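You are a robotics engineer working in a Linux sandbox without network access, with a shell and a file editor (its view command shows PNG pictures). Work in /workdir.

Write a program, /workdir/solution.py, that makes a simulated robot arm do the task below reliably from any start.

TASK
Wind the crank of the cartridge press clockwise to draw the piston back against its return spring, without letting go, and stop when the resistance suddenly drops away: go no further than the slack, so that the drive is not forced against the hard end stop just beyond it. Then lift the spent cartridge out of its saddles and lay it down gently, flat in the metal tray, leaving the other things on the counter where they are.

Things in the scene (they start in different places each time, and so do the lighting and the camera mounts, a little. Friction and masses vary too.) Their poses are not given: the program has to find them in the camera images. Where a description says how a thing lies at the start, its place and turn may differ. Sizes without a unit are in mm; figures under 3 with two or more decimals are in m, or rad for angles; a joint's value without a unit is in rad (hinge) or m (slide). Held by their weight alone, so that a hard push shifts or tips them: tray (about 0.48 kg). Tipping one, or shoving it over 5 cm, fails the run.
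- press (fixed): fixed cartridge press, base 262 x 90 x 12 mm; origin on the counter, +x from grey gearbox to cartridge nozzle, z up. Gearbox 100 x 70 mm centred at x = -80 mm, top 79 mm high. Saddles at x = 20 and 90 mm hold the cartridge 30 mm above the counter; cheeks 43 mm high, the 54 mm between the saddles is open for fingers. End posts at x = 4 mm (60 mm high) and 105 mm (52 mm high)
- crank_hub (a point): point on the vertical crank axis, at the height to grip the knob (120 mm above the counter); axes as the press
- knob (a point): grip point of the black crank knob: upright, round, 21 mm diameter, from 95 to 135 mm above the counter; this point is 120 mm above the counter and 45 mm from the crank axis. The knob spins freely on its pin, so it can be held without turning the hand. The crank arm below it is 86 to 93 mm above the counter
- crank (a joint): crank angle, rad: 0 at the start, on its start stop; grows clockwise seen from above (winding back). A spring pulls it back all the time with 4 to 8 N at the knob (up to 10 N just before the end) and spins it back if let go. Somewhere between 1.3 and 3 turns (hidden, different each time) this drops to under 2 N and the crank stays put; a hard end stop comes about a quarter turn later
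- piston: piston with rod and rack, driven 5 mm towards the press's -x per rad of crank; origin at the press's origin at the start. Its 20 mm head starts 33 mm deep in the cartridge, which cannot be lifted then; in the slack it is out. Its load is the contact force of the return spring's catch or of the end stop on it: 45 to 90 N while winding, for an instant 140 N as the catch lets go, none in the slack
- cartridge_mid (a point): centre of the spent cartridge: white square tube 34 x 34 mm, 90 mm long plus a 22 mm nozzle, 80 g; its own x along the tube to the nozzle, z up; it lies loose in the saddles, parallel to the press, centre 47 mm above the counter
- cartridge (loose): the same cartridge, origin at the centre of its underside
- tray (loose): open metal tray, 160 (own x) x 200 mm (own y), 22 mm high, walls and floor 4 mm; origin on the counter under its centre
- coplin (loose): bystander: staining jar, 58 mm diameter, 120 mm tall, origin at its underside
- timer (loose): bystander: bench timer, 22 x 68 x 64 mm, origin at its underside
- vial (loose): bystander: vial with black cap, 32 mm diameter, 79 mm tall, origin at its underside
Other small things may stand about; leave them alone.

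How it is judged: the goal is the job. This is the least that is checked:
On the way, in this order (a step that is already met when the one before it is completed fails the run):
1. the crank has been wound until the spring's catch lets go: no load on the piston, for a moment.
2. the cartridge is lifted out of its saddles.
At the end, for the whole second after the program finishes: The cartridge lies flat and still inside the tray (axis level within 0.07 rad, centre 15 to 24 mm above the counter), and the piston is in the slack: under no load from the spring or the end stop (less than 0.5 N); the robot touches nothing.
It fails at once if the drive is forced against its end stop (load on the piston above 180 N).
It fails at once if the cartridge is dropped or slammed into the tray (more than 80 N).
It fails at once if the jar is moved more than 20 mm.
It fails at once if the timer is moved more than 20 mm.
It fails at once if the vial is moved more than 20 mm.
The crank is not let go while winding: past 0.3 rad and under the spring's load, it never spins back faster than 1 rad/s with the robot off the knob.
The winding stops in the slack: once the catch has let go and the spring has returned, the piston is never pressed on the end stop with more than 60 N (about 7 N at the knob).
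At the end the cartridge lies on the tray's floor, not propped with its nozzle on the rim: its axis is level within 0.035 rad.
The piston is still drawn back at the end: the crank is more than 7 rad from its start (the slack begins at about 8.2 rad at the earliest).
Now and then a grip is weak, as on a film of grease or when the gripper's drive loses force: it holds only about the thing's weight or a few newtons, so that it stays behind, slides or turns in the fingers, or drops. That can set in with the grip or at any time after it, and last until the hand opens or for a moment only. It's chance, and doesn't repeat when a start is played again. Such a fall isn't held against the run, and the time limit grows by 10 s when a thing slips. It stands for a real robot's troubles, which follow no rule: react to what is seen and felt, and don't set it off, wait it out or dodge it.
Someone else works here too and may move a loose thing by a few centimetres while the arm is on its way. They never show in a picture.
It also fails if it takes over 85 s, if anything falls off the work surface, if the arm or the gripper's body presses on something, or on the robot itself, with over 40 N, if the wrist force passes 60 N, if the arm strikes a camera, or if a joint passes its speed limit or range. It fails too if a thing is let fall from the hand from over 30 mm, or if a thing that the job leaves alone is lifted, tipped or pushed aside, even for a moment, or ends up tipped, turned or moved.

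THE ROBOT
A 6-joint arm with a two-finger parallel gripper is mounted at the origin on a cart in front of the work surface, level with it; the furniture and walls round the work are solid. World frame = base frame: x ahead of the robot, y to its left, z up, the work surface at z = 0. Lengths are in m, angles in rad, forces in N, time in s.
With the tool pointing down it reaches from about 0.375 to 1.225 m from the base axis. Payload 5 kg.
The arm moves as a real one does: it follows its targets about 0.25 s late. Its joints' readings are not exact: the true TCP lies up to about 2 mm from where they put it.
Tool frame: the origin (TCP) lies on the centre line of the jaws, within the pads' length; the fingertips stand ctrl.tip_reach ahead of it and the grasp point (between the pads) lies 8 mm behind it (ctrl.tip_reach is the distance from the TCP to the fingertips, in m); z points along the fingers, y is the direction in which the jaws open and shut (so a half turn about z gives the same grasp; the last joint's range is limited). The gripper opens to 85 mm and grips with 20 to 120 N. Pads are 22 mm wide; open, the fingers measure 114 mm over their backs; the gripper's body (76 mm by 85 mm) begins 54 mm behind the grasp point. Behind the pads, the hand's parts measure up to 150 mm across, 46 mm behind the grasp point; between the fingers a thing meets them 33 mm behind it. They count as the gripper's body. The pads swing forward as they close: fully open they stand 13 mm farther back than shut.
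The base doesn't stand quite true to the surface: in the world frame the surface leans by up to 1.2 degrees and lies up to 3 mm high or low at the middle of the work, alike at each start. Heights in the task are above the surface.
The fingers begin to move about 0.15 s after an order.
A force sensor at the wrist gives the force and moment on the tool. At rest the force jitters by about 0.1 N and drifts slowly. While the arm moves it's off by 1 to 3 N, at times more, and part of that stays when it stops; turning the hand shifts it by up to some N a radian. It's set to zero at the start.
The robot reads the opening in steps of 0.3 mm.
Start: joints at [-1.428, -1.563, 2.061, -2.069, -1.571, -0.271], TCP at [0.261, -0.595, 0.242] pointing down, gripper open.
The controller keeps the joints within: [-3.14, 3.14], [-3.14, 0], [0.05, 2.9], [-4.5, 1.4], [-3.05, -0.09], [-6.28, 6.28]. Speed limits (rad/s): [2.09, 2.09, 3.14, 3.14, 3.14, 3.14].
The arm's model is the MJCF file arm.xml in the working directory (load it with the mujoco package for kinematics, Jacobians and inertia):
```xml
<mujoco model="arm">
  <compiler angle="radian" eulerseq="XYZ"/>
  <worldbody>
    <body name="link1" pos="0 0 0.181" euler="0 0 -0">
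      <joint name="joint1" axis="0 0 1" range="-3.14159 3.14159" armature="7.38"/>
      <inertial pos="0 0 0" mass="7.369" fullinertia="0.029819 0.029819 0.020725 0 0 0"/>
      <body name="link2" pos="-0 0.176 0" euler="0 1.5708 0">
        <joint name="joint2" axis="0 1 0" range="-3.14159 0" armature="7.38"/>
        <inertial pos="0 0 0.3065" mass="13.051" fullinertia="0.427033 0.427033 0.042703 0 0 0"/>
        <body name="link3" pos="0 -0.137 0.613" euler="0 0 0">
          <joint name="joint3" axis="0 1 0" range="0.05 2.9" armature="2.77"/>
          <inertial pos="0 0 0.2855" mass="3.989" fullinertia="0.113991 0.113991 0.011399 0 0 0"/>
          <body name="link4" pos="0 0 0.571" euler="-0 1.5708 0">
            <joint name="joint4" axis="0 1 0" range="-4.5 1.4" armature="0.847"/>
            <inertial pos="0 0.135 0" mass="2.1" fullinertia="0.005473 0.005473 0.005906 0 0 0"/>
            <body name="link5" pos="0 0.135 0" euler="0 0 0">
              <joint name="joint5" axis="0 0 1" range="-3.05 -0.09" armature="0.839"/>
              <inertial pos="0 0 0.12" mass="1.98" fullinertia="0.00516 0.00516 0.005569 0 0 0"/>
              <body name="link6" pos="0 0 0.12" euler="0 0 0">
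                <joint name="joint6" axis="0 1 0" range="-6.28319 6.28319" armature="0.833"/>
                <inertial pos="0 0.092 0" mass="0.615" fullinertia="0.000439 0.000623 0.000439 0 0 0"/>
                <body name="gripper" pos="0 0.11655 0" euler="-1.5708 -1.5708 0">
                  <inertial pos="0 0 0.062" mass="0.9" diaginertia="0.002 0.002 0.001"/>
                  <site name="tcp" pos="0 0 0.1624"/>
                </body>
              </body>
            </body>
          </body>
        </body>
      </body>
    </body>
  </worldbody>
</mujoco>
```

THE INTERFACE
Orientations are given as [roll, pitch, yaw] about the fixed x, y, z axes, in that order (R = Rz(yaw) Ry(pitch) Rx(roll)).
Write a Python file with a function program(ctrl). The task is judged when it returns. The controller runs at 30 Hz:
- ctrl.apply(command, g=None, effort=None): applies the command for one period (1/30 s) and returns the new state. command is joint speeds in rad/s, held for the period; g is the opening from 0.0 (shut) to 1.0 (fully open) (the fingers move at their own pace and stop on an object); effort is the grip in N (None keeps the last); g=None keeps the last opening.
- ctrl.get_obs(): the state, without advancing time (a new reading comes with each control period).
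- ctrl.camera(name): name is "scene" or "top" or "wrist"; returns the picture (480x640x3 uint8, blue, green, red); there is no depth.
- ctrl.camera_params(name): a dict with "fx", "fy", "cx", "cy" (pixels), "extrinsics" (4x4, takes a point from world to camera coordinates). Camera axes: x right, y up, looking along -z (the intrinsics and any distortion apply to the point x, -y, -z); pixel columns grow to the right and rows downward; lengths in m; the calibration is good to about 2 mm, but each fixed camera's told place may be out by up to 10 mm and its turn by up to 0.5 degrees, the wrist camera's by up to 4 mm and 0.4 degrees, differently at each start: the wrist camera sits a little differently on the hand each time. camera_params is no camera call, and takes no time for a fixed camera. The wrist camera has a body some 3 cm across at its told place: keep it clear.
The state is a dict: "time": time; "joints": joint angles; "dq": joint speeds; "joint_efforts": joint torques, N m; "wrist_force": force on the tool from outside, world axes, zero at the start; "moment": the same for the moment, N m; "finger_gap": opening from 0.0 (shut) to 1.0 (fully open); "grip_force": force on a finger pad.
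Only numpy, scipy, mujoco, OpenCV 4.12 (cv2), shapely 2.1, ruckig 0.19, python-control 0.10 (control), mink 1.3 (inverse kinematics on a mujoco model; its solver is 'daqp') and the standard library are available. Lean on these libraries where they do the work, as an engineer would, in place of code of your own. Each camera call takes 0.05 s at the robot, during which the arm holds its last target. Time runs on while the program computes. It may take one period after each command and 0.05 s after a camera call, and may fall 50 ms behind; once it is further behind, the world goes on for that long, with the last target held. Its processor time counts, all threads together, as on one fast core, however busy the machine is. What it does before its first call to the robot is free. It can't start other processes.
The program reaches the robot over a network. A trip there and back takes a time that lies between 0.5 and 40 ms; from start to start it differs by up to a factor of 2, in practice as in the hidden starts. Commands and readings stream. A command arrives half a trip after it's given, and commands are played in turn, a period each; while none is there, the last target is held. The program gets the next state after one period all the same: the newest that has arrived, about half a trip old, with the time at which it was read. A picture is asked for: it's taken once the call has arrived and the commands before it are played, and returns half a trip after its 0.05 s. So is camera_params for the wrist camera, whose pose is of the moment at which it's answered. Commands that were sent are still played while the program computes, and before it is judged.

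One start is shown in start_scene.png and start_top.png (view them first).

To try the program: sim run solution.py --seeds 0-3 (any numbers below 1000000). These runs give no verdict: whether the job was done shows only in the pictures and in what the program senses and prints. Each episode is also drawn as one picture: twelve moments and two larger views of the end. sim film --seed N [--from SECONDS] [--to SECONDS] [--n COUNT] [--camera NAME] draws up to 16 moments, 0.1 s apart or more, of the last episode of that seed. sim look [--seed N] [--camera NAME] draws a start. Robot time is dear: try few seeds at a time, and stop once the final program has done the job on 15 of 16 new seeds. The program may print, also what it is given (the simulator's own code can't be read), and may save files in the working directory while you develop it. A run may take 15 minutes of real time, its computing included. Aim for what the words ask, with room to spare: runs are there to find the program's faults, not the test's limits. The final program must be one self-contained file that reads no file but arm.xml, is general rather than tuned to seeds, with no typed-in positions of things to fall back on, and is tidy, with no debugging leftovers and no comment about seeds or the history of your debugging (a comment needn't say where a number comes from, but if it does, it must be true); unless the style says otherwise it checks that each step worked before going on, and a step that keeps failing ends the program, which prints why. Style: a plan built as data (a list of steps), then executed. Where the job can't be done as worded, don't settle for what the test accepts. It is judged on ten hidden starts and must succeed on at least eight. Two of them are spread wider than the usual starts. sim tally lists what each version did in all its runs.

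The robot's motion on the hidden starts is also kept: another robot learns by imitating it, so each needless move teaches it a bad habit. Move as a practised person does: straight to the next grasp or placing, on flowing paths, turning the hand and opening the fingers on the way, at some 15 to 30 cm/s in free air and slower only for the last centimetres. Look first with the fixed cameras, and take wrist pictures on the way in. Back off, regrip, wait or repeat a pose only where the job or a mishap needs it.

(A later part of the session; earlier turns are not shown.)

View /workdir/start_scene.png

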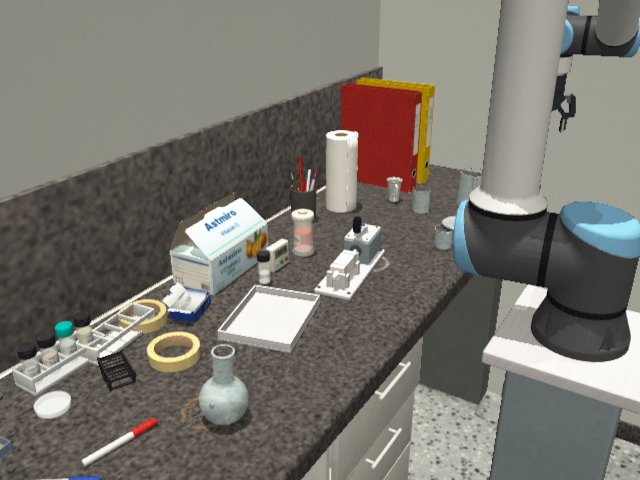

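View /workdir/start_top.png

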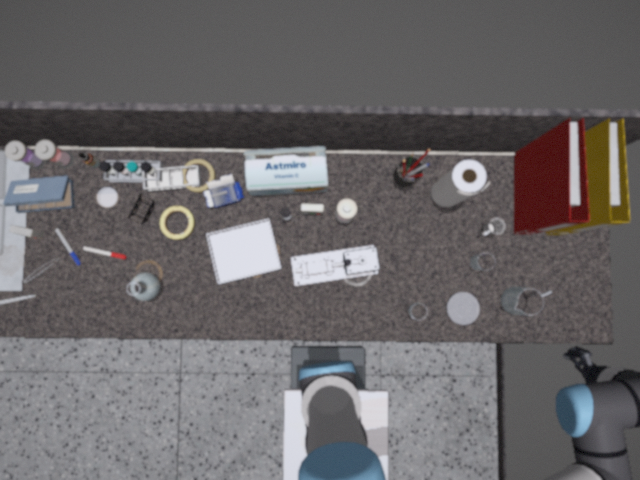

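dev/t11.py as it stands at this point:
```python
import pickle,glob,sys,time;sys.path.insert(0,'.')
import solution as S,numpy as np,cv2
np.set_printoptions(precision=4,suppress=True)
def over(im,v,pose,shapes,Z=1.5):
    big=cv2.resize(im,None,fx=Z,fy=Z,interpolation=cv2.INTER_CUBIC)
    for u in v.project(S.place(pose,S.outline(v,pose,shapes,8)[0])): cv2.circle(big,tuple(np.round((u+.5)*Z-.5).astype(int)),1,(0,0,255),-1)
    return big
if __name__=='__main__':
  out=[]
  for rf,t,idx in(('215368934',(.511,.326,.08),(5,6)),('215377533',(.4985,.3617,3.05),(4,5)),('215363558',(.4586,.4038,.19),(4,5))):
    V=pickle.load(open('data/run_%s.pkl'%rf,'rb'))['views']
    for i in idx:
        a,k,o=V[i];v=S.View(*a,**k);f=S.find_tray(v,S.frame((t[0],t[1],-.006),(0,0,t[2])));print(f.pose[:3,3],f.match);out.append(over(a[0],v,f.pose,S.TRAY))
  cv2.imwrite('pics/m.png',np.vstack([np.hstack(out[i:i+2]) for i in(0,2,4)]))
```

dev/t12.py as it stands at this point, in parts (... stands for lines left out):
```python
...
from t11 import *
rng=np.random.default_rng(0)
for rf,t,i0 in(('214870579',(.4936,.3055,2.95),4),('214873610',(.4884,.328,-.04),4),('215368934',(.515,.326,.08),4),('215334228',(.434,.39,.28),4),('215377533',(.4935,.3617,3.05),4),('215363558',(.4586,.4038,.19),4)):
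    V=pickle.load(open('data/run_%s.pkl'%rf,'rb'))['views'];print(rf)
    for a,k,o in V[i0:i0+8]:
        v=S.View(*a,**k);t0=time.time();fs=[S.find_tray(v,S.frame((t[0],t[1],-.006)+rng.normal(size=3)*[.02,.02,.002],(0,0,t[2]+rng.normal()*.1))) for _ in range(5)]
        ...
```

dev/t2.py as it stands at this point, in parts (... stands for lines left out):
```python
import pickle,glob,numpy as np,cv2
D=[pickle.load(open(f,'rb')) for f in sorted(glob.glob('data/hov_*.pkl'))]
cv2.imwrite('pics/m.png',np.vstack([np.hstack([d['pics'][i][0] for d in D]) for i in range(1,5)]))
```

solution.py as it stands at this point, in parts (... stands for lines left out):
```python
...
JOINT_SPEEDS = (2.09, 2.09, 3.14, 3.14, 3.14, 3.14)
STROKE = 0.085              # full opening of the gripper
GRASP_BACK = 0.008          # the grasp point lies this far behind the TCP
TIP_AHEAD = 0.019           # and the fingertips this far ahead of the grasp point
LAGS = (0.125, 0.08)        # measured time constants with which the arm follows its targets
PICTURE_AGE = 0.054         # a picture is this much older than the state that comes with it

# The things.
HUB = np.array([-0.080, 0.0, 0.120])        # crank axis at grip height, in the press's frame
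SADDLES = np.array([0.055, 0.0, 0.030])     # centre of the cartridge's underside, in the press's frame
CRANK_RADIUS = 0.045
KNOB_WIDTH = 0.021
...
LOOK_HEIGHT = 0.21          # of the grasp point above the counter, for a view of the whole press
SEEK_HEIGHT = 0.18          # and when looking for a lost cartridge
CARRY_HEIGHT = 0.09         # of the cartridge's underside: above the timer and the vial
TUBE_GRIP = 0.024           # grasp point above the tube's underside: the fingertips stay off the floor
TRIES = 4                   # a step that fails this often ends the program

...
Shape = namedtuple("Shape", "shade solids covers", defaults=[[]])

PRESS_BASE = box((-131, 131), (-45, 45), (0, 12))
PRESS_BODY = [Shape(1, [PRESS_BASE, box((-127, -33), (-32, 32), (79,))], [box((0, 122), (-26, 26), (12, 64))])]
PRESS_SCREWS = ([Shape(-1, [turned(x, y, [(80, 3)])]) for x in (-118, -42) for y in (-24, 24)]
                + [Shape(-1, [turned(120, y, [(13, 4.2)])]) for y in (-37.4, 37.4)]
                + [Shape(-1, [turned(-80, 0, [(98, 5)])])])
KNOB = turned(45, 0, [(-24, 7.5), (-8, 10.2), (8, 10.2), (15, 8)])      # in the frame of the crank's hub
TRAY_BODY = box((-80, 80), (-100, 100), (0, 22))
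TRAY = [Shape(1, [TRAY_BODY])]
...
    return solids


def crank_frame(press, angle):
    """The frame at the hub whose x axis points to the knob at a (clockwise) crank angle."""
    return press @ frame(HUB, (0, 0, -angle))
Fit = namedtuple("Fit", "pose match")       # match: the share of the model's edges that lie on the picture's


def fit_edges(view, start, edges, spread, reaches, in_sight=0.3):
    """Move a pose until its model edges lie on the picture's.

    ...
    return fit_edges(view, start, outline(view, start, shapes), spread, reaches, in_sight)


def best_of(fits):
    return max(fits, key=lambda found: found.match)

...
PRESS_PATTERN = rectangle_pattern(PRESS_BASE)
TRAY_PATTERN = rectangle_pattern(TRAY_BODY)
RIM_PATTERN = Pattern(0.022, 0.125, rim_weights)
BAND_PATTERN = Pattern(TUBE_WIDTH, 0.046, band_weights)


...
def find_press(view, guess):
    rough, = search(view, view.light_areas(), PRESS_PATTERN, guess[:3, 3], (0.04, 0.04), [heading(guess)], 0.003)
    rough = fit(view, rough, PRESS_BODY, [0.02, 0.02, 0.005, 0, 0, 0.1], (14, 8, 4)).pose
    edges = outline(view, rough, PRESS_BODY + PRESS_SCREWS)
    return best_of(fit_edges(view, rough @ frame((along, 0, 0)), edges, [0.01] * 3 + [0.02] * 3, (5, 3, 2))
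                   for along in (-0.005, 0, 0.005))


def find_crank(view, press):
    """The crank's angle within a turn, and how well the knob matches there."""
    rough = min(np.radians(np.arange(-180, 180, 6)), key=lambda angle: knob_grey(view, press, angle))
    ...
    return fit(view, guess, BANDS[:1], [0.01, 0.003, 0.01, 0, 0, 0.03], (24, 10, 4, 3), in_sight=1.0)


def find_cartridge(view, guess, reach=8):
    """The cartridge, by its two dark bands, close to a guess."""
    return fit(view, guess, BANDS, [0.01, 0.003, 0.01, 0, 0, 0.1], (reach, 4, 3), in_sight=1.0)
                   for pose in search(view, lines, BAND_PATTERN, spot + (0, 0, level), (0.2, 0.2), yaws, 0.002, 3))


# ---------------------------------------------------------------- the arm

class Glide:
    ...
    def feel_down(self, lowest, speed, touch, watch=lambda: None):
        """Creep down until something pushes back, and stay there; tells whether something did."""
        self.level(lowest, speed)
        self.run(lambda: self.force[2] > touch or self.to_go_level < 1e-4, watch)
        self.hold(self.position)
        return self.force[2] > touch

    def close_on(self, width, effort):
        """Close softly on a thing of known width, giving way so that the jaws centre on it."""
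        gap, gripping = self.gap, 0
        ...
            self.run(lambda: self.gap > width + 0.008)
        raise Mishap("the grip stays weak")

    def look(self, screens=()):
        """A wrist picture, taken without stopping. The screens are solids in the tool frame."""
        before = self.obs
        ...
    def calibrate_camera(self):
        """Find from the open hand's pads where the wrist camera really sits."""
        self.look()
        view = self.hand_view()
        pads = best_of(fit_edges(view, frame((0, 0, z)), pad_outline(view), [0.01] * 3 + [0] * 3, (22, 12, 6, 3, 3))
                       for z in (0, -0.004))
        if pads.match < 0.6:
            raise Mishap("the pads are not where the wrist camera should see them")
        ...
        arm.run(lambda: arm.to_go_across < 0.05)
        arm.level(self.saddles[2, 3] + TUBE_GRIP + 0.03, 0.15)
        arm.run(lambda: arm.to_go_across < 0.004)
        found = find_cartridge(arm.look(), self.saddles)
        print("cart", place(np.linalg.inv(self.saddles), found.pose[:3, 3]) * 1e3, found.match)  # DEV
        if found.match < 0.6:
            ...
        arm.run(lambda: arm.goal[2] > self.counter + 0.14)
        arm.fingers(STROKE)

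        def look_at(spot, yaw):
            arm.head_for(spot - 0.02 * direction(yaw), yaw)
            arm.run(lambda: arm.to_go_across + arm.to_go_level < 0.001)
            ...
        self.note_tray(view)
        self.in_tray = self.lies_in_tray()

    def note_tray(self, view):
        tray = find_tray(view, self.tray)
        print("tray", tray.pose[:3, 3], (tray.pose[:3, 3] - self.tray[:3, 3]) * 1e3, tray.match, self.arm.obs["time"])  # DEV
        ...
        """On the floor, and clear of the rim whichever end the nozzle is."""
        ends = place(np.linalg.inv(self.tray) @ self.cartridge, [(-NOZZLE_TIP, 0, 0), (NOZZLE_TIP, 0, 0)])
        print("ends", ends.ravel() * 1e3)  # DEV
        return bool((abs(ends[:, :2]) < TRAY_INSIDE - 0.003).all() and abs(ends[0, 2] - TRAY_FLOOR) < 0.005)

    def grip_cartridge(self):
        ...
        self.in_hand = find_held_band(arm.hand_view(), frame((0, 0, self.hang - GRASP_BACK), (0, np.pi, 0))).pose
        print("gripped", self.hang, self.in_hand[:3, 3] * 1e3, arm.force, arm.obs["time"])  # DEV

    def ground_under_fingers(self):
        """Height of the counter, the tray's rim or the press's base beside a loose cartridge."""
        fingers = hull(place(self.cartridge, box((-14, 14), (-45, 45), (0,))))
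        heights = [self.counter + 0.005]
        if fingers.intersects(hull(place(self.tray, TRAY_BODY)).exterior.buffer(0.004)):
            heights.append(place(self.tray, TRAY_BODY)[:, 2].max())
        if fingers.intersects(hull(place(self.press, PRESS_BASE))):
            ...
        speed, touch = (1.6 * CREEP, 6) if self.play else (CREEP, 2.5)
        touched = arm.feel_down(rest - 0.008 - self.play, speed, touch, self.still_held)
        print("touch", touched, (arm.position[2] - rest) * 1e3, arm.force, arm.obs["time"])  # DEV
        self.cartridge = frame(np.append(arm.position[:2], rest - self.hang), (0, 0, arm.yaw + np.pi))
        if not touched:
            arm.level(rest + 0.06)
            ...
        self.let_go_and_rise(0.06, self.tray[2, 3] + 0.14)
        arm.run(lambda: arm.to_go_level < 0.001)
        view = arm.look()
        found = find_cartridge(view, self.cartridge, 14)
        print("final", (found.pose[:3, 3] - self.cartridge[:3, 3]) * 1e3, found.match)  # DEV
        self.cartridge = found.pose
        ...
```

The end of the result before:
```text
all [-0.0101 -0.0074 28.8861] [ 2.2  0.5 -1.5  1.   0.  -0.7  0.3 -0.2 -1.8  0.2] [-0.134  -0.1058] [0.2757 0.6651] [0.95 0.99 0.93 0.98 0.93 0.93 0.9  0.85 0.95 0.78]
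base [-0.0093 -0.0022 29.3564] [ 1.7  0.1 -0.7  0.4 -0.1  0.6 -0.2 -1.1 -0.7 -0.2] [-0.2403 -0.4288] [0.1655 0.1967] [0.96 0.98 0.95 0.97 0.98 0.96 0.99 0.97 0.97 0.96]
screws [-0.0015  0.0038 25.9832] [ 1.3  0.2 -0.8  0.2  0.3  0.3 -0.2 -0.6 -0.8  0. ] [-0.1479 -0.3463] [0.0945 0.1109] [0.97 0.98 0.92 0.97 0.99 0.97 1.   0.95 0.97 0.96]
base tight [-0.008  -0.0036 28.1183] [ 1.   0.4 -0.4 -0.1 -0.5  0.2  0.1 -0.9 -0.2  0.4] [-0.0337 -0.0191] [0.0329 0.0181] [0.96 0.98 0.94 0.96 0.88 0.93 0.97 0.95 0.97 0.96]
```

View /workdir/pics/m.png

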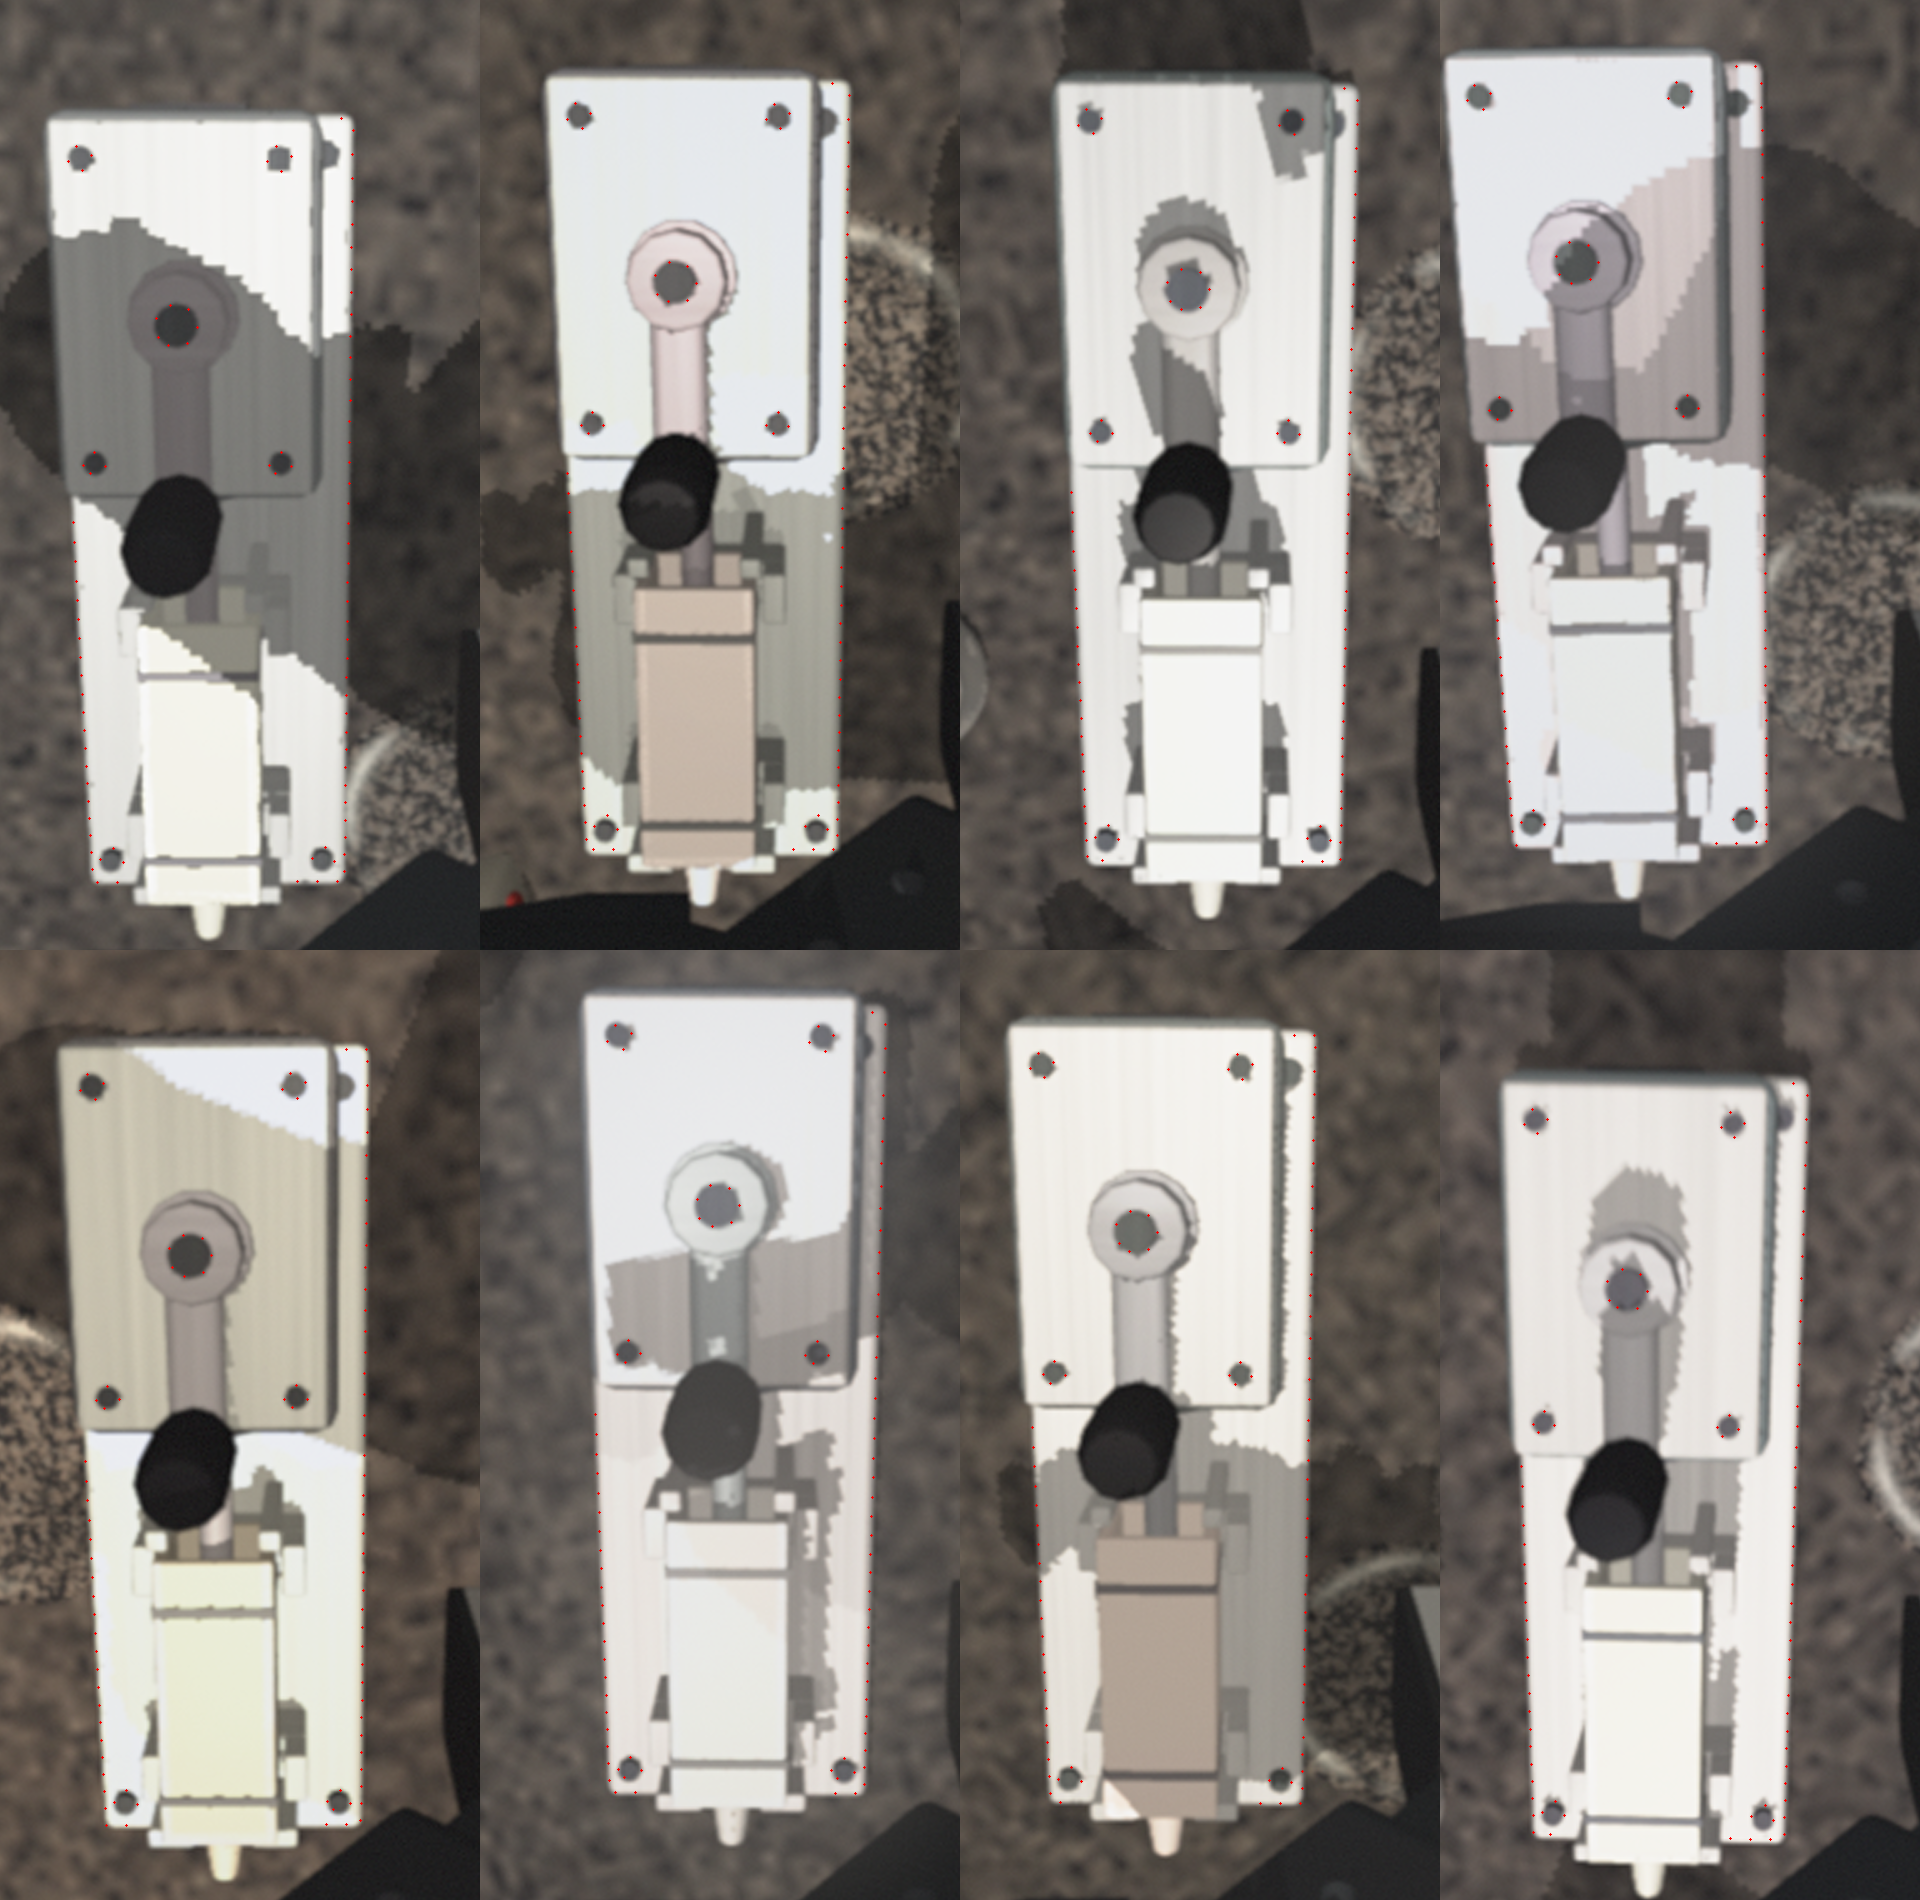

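```bash
cd /workdir; python - <<'E'
s=open('solution.py').read()
def rep(a,b):
    global s
    assert s.count(a)>=1,a
    s=s.replace(a,b)
def between(a,b,new):
    global s
    i=s.index(a);j=s.index(b,i);s=s[:i]+new+s[j:]
rep("SADDLES = np.array([0.055, 0.0, 0.030])     # centre of the cartridge's underside, in the press's frame","SADDLES = np.array([0.055, 0.0, 0.047])     # centre of the cartridge's tube, in the press's frame")
rep("TUBE_GRIP = 0.024           # grasp point above the tube's underside: the fingertips stay off the floor","TUBE_GRIP = 0.007           # grasp point above the tube's centre: the fingertips stay off the floor")
rep("TIP_AHEAD = 0.019           # and the fingertips this far ahead of the grasp point","TIP_AHEAD = 0.017           # and the fingertips, holding the cartridge, this far ahead of the grasp point")
between("PRESS_BODY =","KNOB = turned",'''PRESS_LOAD = box((0, 122), (-26, 26), (12, 64))                         # saddles and cartridge
PRESS_BODY = [Shape(1, [PRESS_BASE, box((-127, -33), (-32, 32), (79,))], [PRESS_LOAD])]
PRESS_DETAIL = [                                                        # the base's top face and the screw heads
    Shape(1, [box((-130.5, 130.5), (-45, 45), (12,))], [box((-130, -30), (-35, 35), (12, 79)), PRESS_LOAD]),
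    *[Shape(-1, [turned(x, y, [(80, 3)])]) for x in (-118, -42) for y in (-24, 24)],
    *[Shape(-1, [turned(120, y, [(13, 4.2)])]) for y in (-37.4, 37.4)],
    Shape(-1, [turned(-80, 0, [(98, 5)])])]
''')
between("BAND_X =","HELD_TUBE",'''BAND_X = 30.4                                                           # two dark bands run round the tube
''')
rep("def crank_frame(",'''def bands(view, pose):
    """The cartridge's rear and front band, on the faces that are turned to the camera."""
    camera = np.linalg.inv(view.extrinsics @ pose)[:3, 3]
    faces = [frame(rotvec=(k * np.pi / 2, 0, 0)) for k in range(4)]
    faces.sort(key=lambda face: -face[:3, 2] @ camera)
    shown = 2 if faces[1][:3, 2] @ camera > 0.3 * np.linalg.norm(camera) else 1
    return [Shape(-1, [place(face, box((x - 1.5, x + 1.5), (-17.5, 17.5), (17.5,))) for face in faces[:shown]])
            for x in (-BAND_X, BAND_X)]


def crank_frame(''')
between("def fit_edges","def best_of",'''def fit_edges(sights, start, spread, reaches, in_sight=0.3):
    """Move a pose until its model edges lie on those of one or more pictures.

    sights: for each picture, the view with the model's points and normals.
    spread: how far the pose may be out along and about its own axes (0 holds an axis).
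    reaches: how many pixels to search in each round.
    in_sight: the share of the edges that has to be in sight for a full match.
    """
    unit = np.diag(spread)[np.flatnonzero(spread)]
    eye = np.eye(len(unit))
    moved = np.zeros(len(unit))

    def pose_at(amounts):
        return start @ frame(*np.split(amounts @ unit, 2))

    def measure(view, points, normals, reach):
        pixels, *nudged = (view.project(place(pose_at(at), points)) for at in (moved, *(moved + 0.01 * eye)))
        return *find_edges(view, pixels, normals, reach), ((nudged - pixels) * normals).sum(2).T / 0.01

    for reach in reaches:
        offset, seen, found, slope = map(np.concatenate, zip(*(measure(*sight, reach) for sight in sights)))
        step = np.zeros(len(unit))
        for scale in np.geomspace(reach / 2, 0.7, 6):
            weight = found / (1 + ((offset - slope @ step) / scale) ** 2) ** 2
            step = np.linalg.solve(slope.T @ (slope * weight[:, None]) + 4 * eye,
                                   slope.T @ (weight * offset) - 4 * moved)
        moved += step
    on_edge = found & (abs(offset - slope @ step) < 1.2)
    return Fit(pose_at(moved), on_edge.sum() / max(seen.sum(), in_sight * len(seen)))


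def fit(view, start, shapes, spread, reaches, in_sight=0.3):
    return fit_edges([(view, *outline(view, start, shapes))], start, spread, reaches, in_sight)


''')
rep("Pattern(TUBE_WIDTH, 0.046","Pattern(TUBE_WIDTH / 2, 0.046")
between("    edges = outline(view, rough, PRESS_BODY + PRESS_SCREWS)","def find_crank",'''    sights = [(view, *outline(view, rough, PRESS_DETAIL))]
    return best_of(fit_edges(sights, rough @ frame((along, 0, 0)), [0.01] * 3 + [0.02] * 3, (5, 3, 2))
                   for along in (-0.005, 0, 0.005))


''')
rep("BANDS[:1]","bands(view, guess)[:1]")
between("def find_cartridge","# ---------------------------------------------------------------- the arm",'''def find_level_cartridge(view, guess, reach):
    """The cartridge, by its bands, lying level close to a guess."""
    return fit(view, guess, bands(view, guess), [0.01, 0.003, 0.01, 0, 0, 0.1], (reach, 4, 3), in_sight=1.0)


def find_fallen_cartridge(views, guess):
    """The cartridge near a guess, however it is rolled. Its slope shows only in two views or more."""
    spread = [0.01, 0.005, 0.015, 0.3, 0.2 if len(views) > 1 else 0.01, 0.1]

    def refine(pose, reaches):
        sights = [(view, *outline(view, pose, bands(view, pose))) for view in views]
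        return fit_edges(sights, pose, spread, reaches, in_sight=0.9)

    level = frame(guess[:3, 3], (0, 0, heading(guess)))
    starts = [level @ frame(rotvec=(roll, 0, 0)) for roll in (0, -0.45, 0.45, np.pi / 4)]
    return best_of(refine(refine(start, (14, 8, 5)).pose, (5, 3, 3)) for start in starts)


def search_cartridge(view, spot):
    """The cartridge, on the counter or on top of something, within 20 cm of a spot on the counter."""
    lines, yaws = view.dark_lines(), np.radians(np.arange(0, 180, 6))
    rough = [find_level_cartridge(view, pose, 5) for up in (0.019, 0.034, 0.049)
             for pose in search(view, lines, BAND_PATTERN, spot + (0, 0, up), (0.2, 0.2), yaws, 0.002, 3)]
    return best_of(find_fallen_cartridge([view], found.pose) for found in sorted(rough, key=lambda f: f.match)[-3:])


''')
rep('''fit_edges(view, frame((0, 0, z)), pad_outline(view), [0.01] * 3 + [0] * 3, (22, 12, 6, 3, 3))
''','''fit_edges(sights, frame((0, 0, z)), [0.01] * 3 + [0] * 3, (22, 12, 6, 3, 3))
''')
rep("        view = self.hand_view()\n","        view = self.hand_view()\n        sights = [(view, *pad_outline(view))]\n")
between("    def close_on","    def look(self",'''    def close_on(self, width, effort, play):
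        """Close on a thing of known width, softly from where it may be met, giving way to centre the jaws."""
        gap, gripping = self.gap, 0
        for _ in range(round(8 / DT)):
            rate = 0.09 if gap > width + 0.006 + 2 * play else 0.02 if play else 0.03
            if not play or np.linalg.norm(self.force) < 5:
                gap -= rate * DT
            self.fingers(gap if gap > width - 0.003 else 0.0, effort)
            give = np.append(np.clip((2 if play else 1) * YIELD * self.force, -0.01, 0.01), 0)
            self.send(self.goal + give * DT, give)
            gripping += self.obs["grip_force"] > 0.7 * effort and self.opening == 0
            if gripping == 3 or gap < width - 0.03:
                break
        self.hold()
        return gripping == 3

    def grip(self, width, effort, play=0.0):
        """Take a firm grip. If the thing is there but the grip is weak, open a little and close again."""
        for _ in range(TRIES):
            firm = self.close_on(width, effort, play)
            if not self.holds(width):
                raise Mishap("the fingers did not close on it")
            if firm:
                return
            self.fingers(width + 0.01)
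            self.run(lambda: self.gap > width + 0.008)
        raise Mishap("the grip stays weak")

''')
rep('''        self.run(lambda: self.force[2] > touch or self.to_go_level < 1e-4, watch)
        self.hold(self.position)
        return self.force[2] > touch''','''        self.run(lambda: self.force[2] > touch or self.to_go_level < 1e-4, watch)
        self.hold(self.position)
        return self.force[2] > touch''')
rep("find_cartridge(arm.look(), self.saddles)","find_level_cartridge(arm.look(), self.saddles, 8)")
rep("find_cartridge(view, self.cartridge, 14)","find_level_cartridge(view, self.cartridge, 14)")
between("        def look_at(spot","    def note_tray",'''        def look_from(point, yaw):
            arm.head_for(point, yaw)
            arm.run(lambda: arm.to_go_across + arm.to_go_level < 0.001)
            return arm.look()

        tray, saddles = self.tray[:3, 3], self.saddles[:3, 3]
        for spot in (self.last_held_at, tray, (tray + saddles) / 2, saddles):
            found = search_cartridge(look_from(spot - 0.03 * direction(arm.yaw), arm.yaw),
                                     np.append(spot[:2], self.counter))
            print("seek", found.pose[:3, 3], heading(found.pose), found.pose[2, :3], found.match, arm.obs["time"])  # DEV
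            if found.match > 0.7:
                break
        else:
            raise Mishap("the cartridge is nowhere to be seen")
        self.cartridge = found.pose
        self.last_held_at = spot = found.pose[:3, 3]
        if self.seated():
            return
        yaw = nearest(heading(found.pose), arm.yaw, np.pi)
        views = [look_from(spot - back * direction(yaw), yaw) for back in (0.05, 0)]
        found = find_fallen_cartridge(views, found.pose)
        print("seek2", found.pose[:3, 3], heading(found.pose), found.pose[2, :3], found.match, arm.obs["time"])  # DEV
        if found.match < 0.6:
            raise Mishap("the cartridge is not seen from above")
        self.cartridge = found.pose
        if np.linalg.norm((spot - tray)[:2]) < 0.2:
            self.note_tray(views[0])
            self.in_tray = self.lies_in_tray()

    def seated(self):
        """Whether the cartridge lies square in its saddles."""
        offset = place(np.linalg.inv(self.saddles), self.cartridge[:3, 3])
        askew = nearest(heading(self.cartridge) - heading(self.press), 0, np.pi)
        return bool((abs(offset) < (0.006, 0.004, 0.006)).all() and abs(askew) < 0.06 and self.upright(0.15))

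    def upright(self, tolerance):
        """Whether one of the cartridge's long faces is level."""
        return abs(self.cartridge[2, 1:3]).max() > np.cos(tolerance)

''')
between('''        return bool((abs(ends[:, :2])''',"    def ground_under",'''        height = ends[:, 2].mean() - TRAY_FLOOR - TUBE_WIDTH / 2
        return bool((abs(ends[:, :2]) < TRAY_INSIDE - 0.003).all() and abs(height) < 0.006 and self.upright(0.15))

    def grip_cartridge(self):
        """Across the middle of the tube. One that is out of its saddles is approached and closed on by feel."""
        arm = self.arm
        if self.seated():       # the cheeks set it straight; for its height, the press and the bands count alike
            x, _, z = place(np.linalg.inv(self.saddles), self.cartridge[:3, 3])
            self.cartridge = frame(place(self.saddles, (x, 0, z / 2)), (0, 0, heading(self.press)))
            self.play = 0.0
        else:
            self.play = 0.008 + 0.045 * abs(self.cartridge[2, 0]) + (0 if self.upright(0.3) else 0.005)
        grasp = self.cartridge[:3, 3] + (0, 0, TUBE_GRIP)
        gap = TUBE_WIDTH + 0.012
        if self.play:
            gap += 0.01 if self.upright(0.3) else 0.028
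            grasp[2] = max(grasp[2], self.ground_under_fingers(gap) + TIP_AHEAD + 0.002)
        arm.head_for(grasp, nearest(heading(self.cartridge), arm.yaw, np.pi))
        arm.fingers(gap)
        arm.run(lambda: arm.to_go_across < 0.01)
        arm.level(grasp[2] + (0.025 if self.play else 0), 0.18)
        arm.run(lambda: arm.to_go_level < 0.0005)
        arm.zero_force()
        if self.play and arm.feel_down(grasp[2], 2.4 * CREEP, 3):
            arm.level(arm.goal[2] + 0.003)
            arm.wait(0.3)
        arm.grip(TUBE_WIDTH, 30, self.play)
        above_centre = arm.position[2] - self.cartridge[2, 3]
        self.hang = above_centre + TUBE_WIDTH / 2
        arm.look()
        self.in_hand = find_held_band(arm.hand_view(), frame((0, 0, above_centre - GRASP_BACK), (0, np.pi, 0))).pose
        print("gripped", self.hang, self.in_hand[:3, 3] * 1e3, arm.force, arm.obs["time"])  # DEV

''')
rep("def ground_under_fingers(self):","def ground_under_fingers(self, gap):")
rep("        fingers = hull(place(self.cartridge, box((-14, 14), (-45, 45), (0,))))","        half = 500 * gap + 12\n        level = frame(self.cartridge[:3, 3], (0, 0, heading(self.cartridge)))\n        fingers = hull(place(level, box((-13, 13), (-half, half), (0,))))")
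rep("exterior.buffer(0.004)","exterior.buffer(0.003)")
rep("rest - self.hang), (0, 0","rest - self.hang + TUBE_WIDTH / 2), (0, 0")
open('solution.py','w').write(s)
E
cat > dev/t15.py <<'E'
import sys;sys.path.insert(0,'dev')
from t11 import *
out=[]
for rf,ts in(('215763201',(15.58,19.55,20.42,25.8,17.15,22.5)),('215818105',(17.46,19.17)),('215867014',(19.57,20.6))):
    V=pickle.load(open('data/run_%s.pkl'%rf,'rb'))['views'];vs=[]
    for t in ts:
        a,k,o=min(V,key=lambda v:abs(v[2]['time']-t));v=S.View(*a,**k);c=np.linalg.inv(v.extrinsics)[:3,3]*[1,1,0]+[0,.03,-.006];t0=time.time();f=S.search_cartridge(v,c)
        print(t,f.pose[:3,3],round(S.heading(f.pose),2),f.pose[2,:3],round(f.match,2),round(time.time()-t0,2));vs.append((v,f))
        if len(vs)<4 and t!=17.46: out.append(over(a[0],v,f.pose,S.bands(v,f.pose),2)[:900,300:900])
    w=vs[1:3] if len(vs)>2 else vs;f=S.find_fallen_cartridge([v for v,_ in w],w[0][1].pose);print('two',f.pose[:3,3],S.heading(f.pose),f.pose[2,:3],f.match)
cv2.imwrite('pics/m.png',np.vstack([np.hstack(out[:3]),np.hstack(out[3:6])]))
E
python dev/t15.py
```

View /workdir/pics/m.png

```text
15.58 [ 0.6673 -0.1082  0.0463] 1.33 [0.0086 0.4131 0.9106] 0.99 0.17
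19.55 [ 0.659  -0.1673  0.0285] 1.31 [-0.0019  0.0122  0.9999] 0.7 0.15
20.42 [ 0.6686 -0.1042  0.0406] 1.32 [0.0596 0.4058 0.912 ] 0.88 0.13
25.8 [ 0.6732 -0.1055  0.0389] 1.24 [0.0305 0.2616 0.9647] 0.84 0.15
17.15 [0.4759 0.2184 0.0513] 0.18 [-0.0005 -0.05    0.9987] 0.52 0.14
22.5 [0.5123 0.2623 0.035 ] 1.73 [-0.0004 -0.0253  0.9997] 0.27 0.15
two [ 0.6544 -0.162   0.0406] 1.2698396700688104 [0.2395 0.1323 0.9618] 0.5129533678756477
17.46 [0.4278 0.1426 0.0107] 0.61 [-0.0041  0.0585  0.9983] 0.92 0.15
19.17 [0.4295 0.1412 0.0121] 0.62 [0.0027 0.0115 0.9999] 0.91 0.14
two [0.4279 0.1432 0.0124] 0.6220409966778133 [-0.0011 -0.0025  1.    ] 0.875
19.57 [0.442  0.2092 0.0154] 1.29 [-0.0001  0.0125  0.9999] 0.95 0.14
20.6 [0.445  0.2106 0.0107] 1.27 [ 0.0069 -0.1146  0.9934] 0.95 0.15
two [0.4404 0.205  0.0293] 1.2828534267162028 [-0.2321 -0.0009  0.9727] 0.9943502824858758
```

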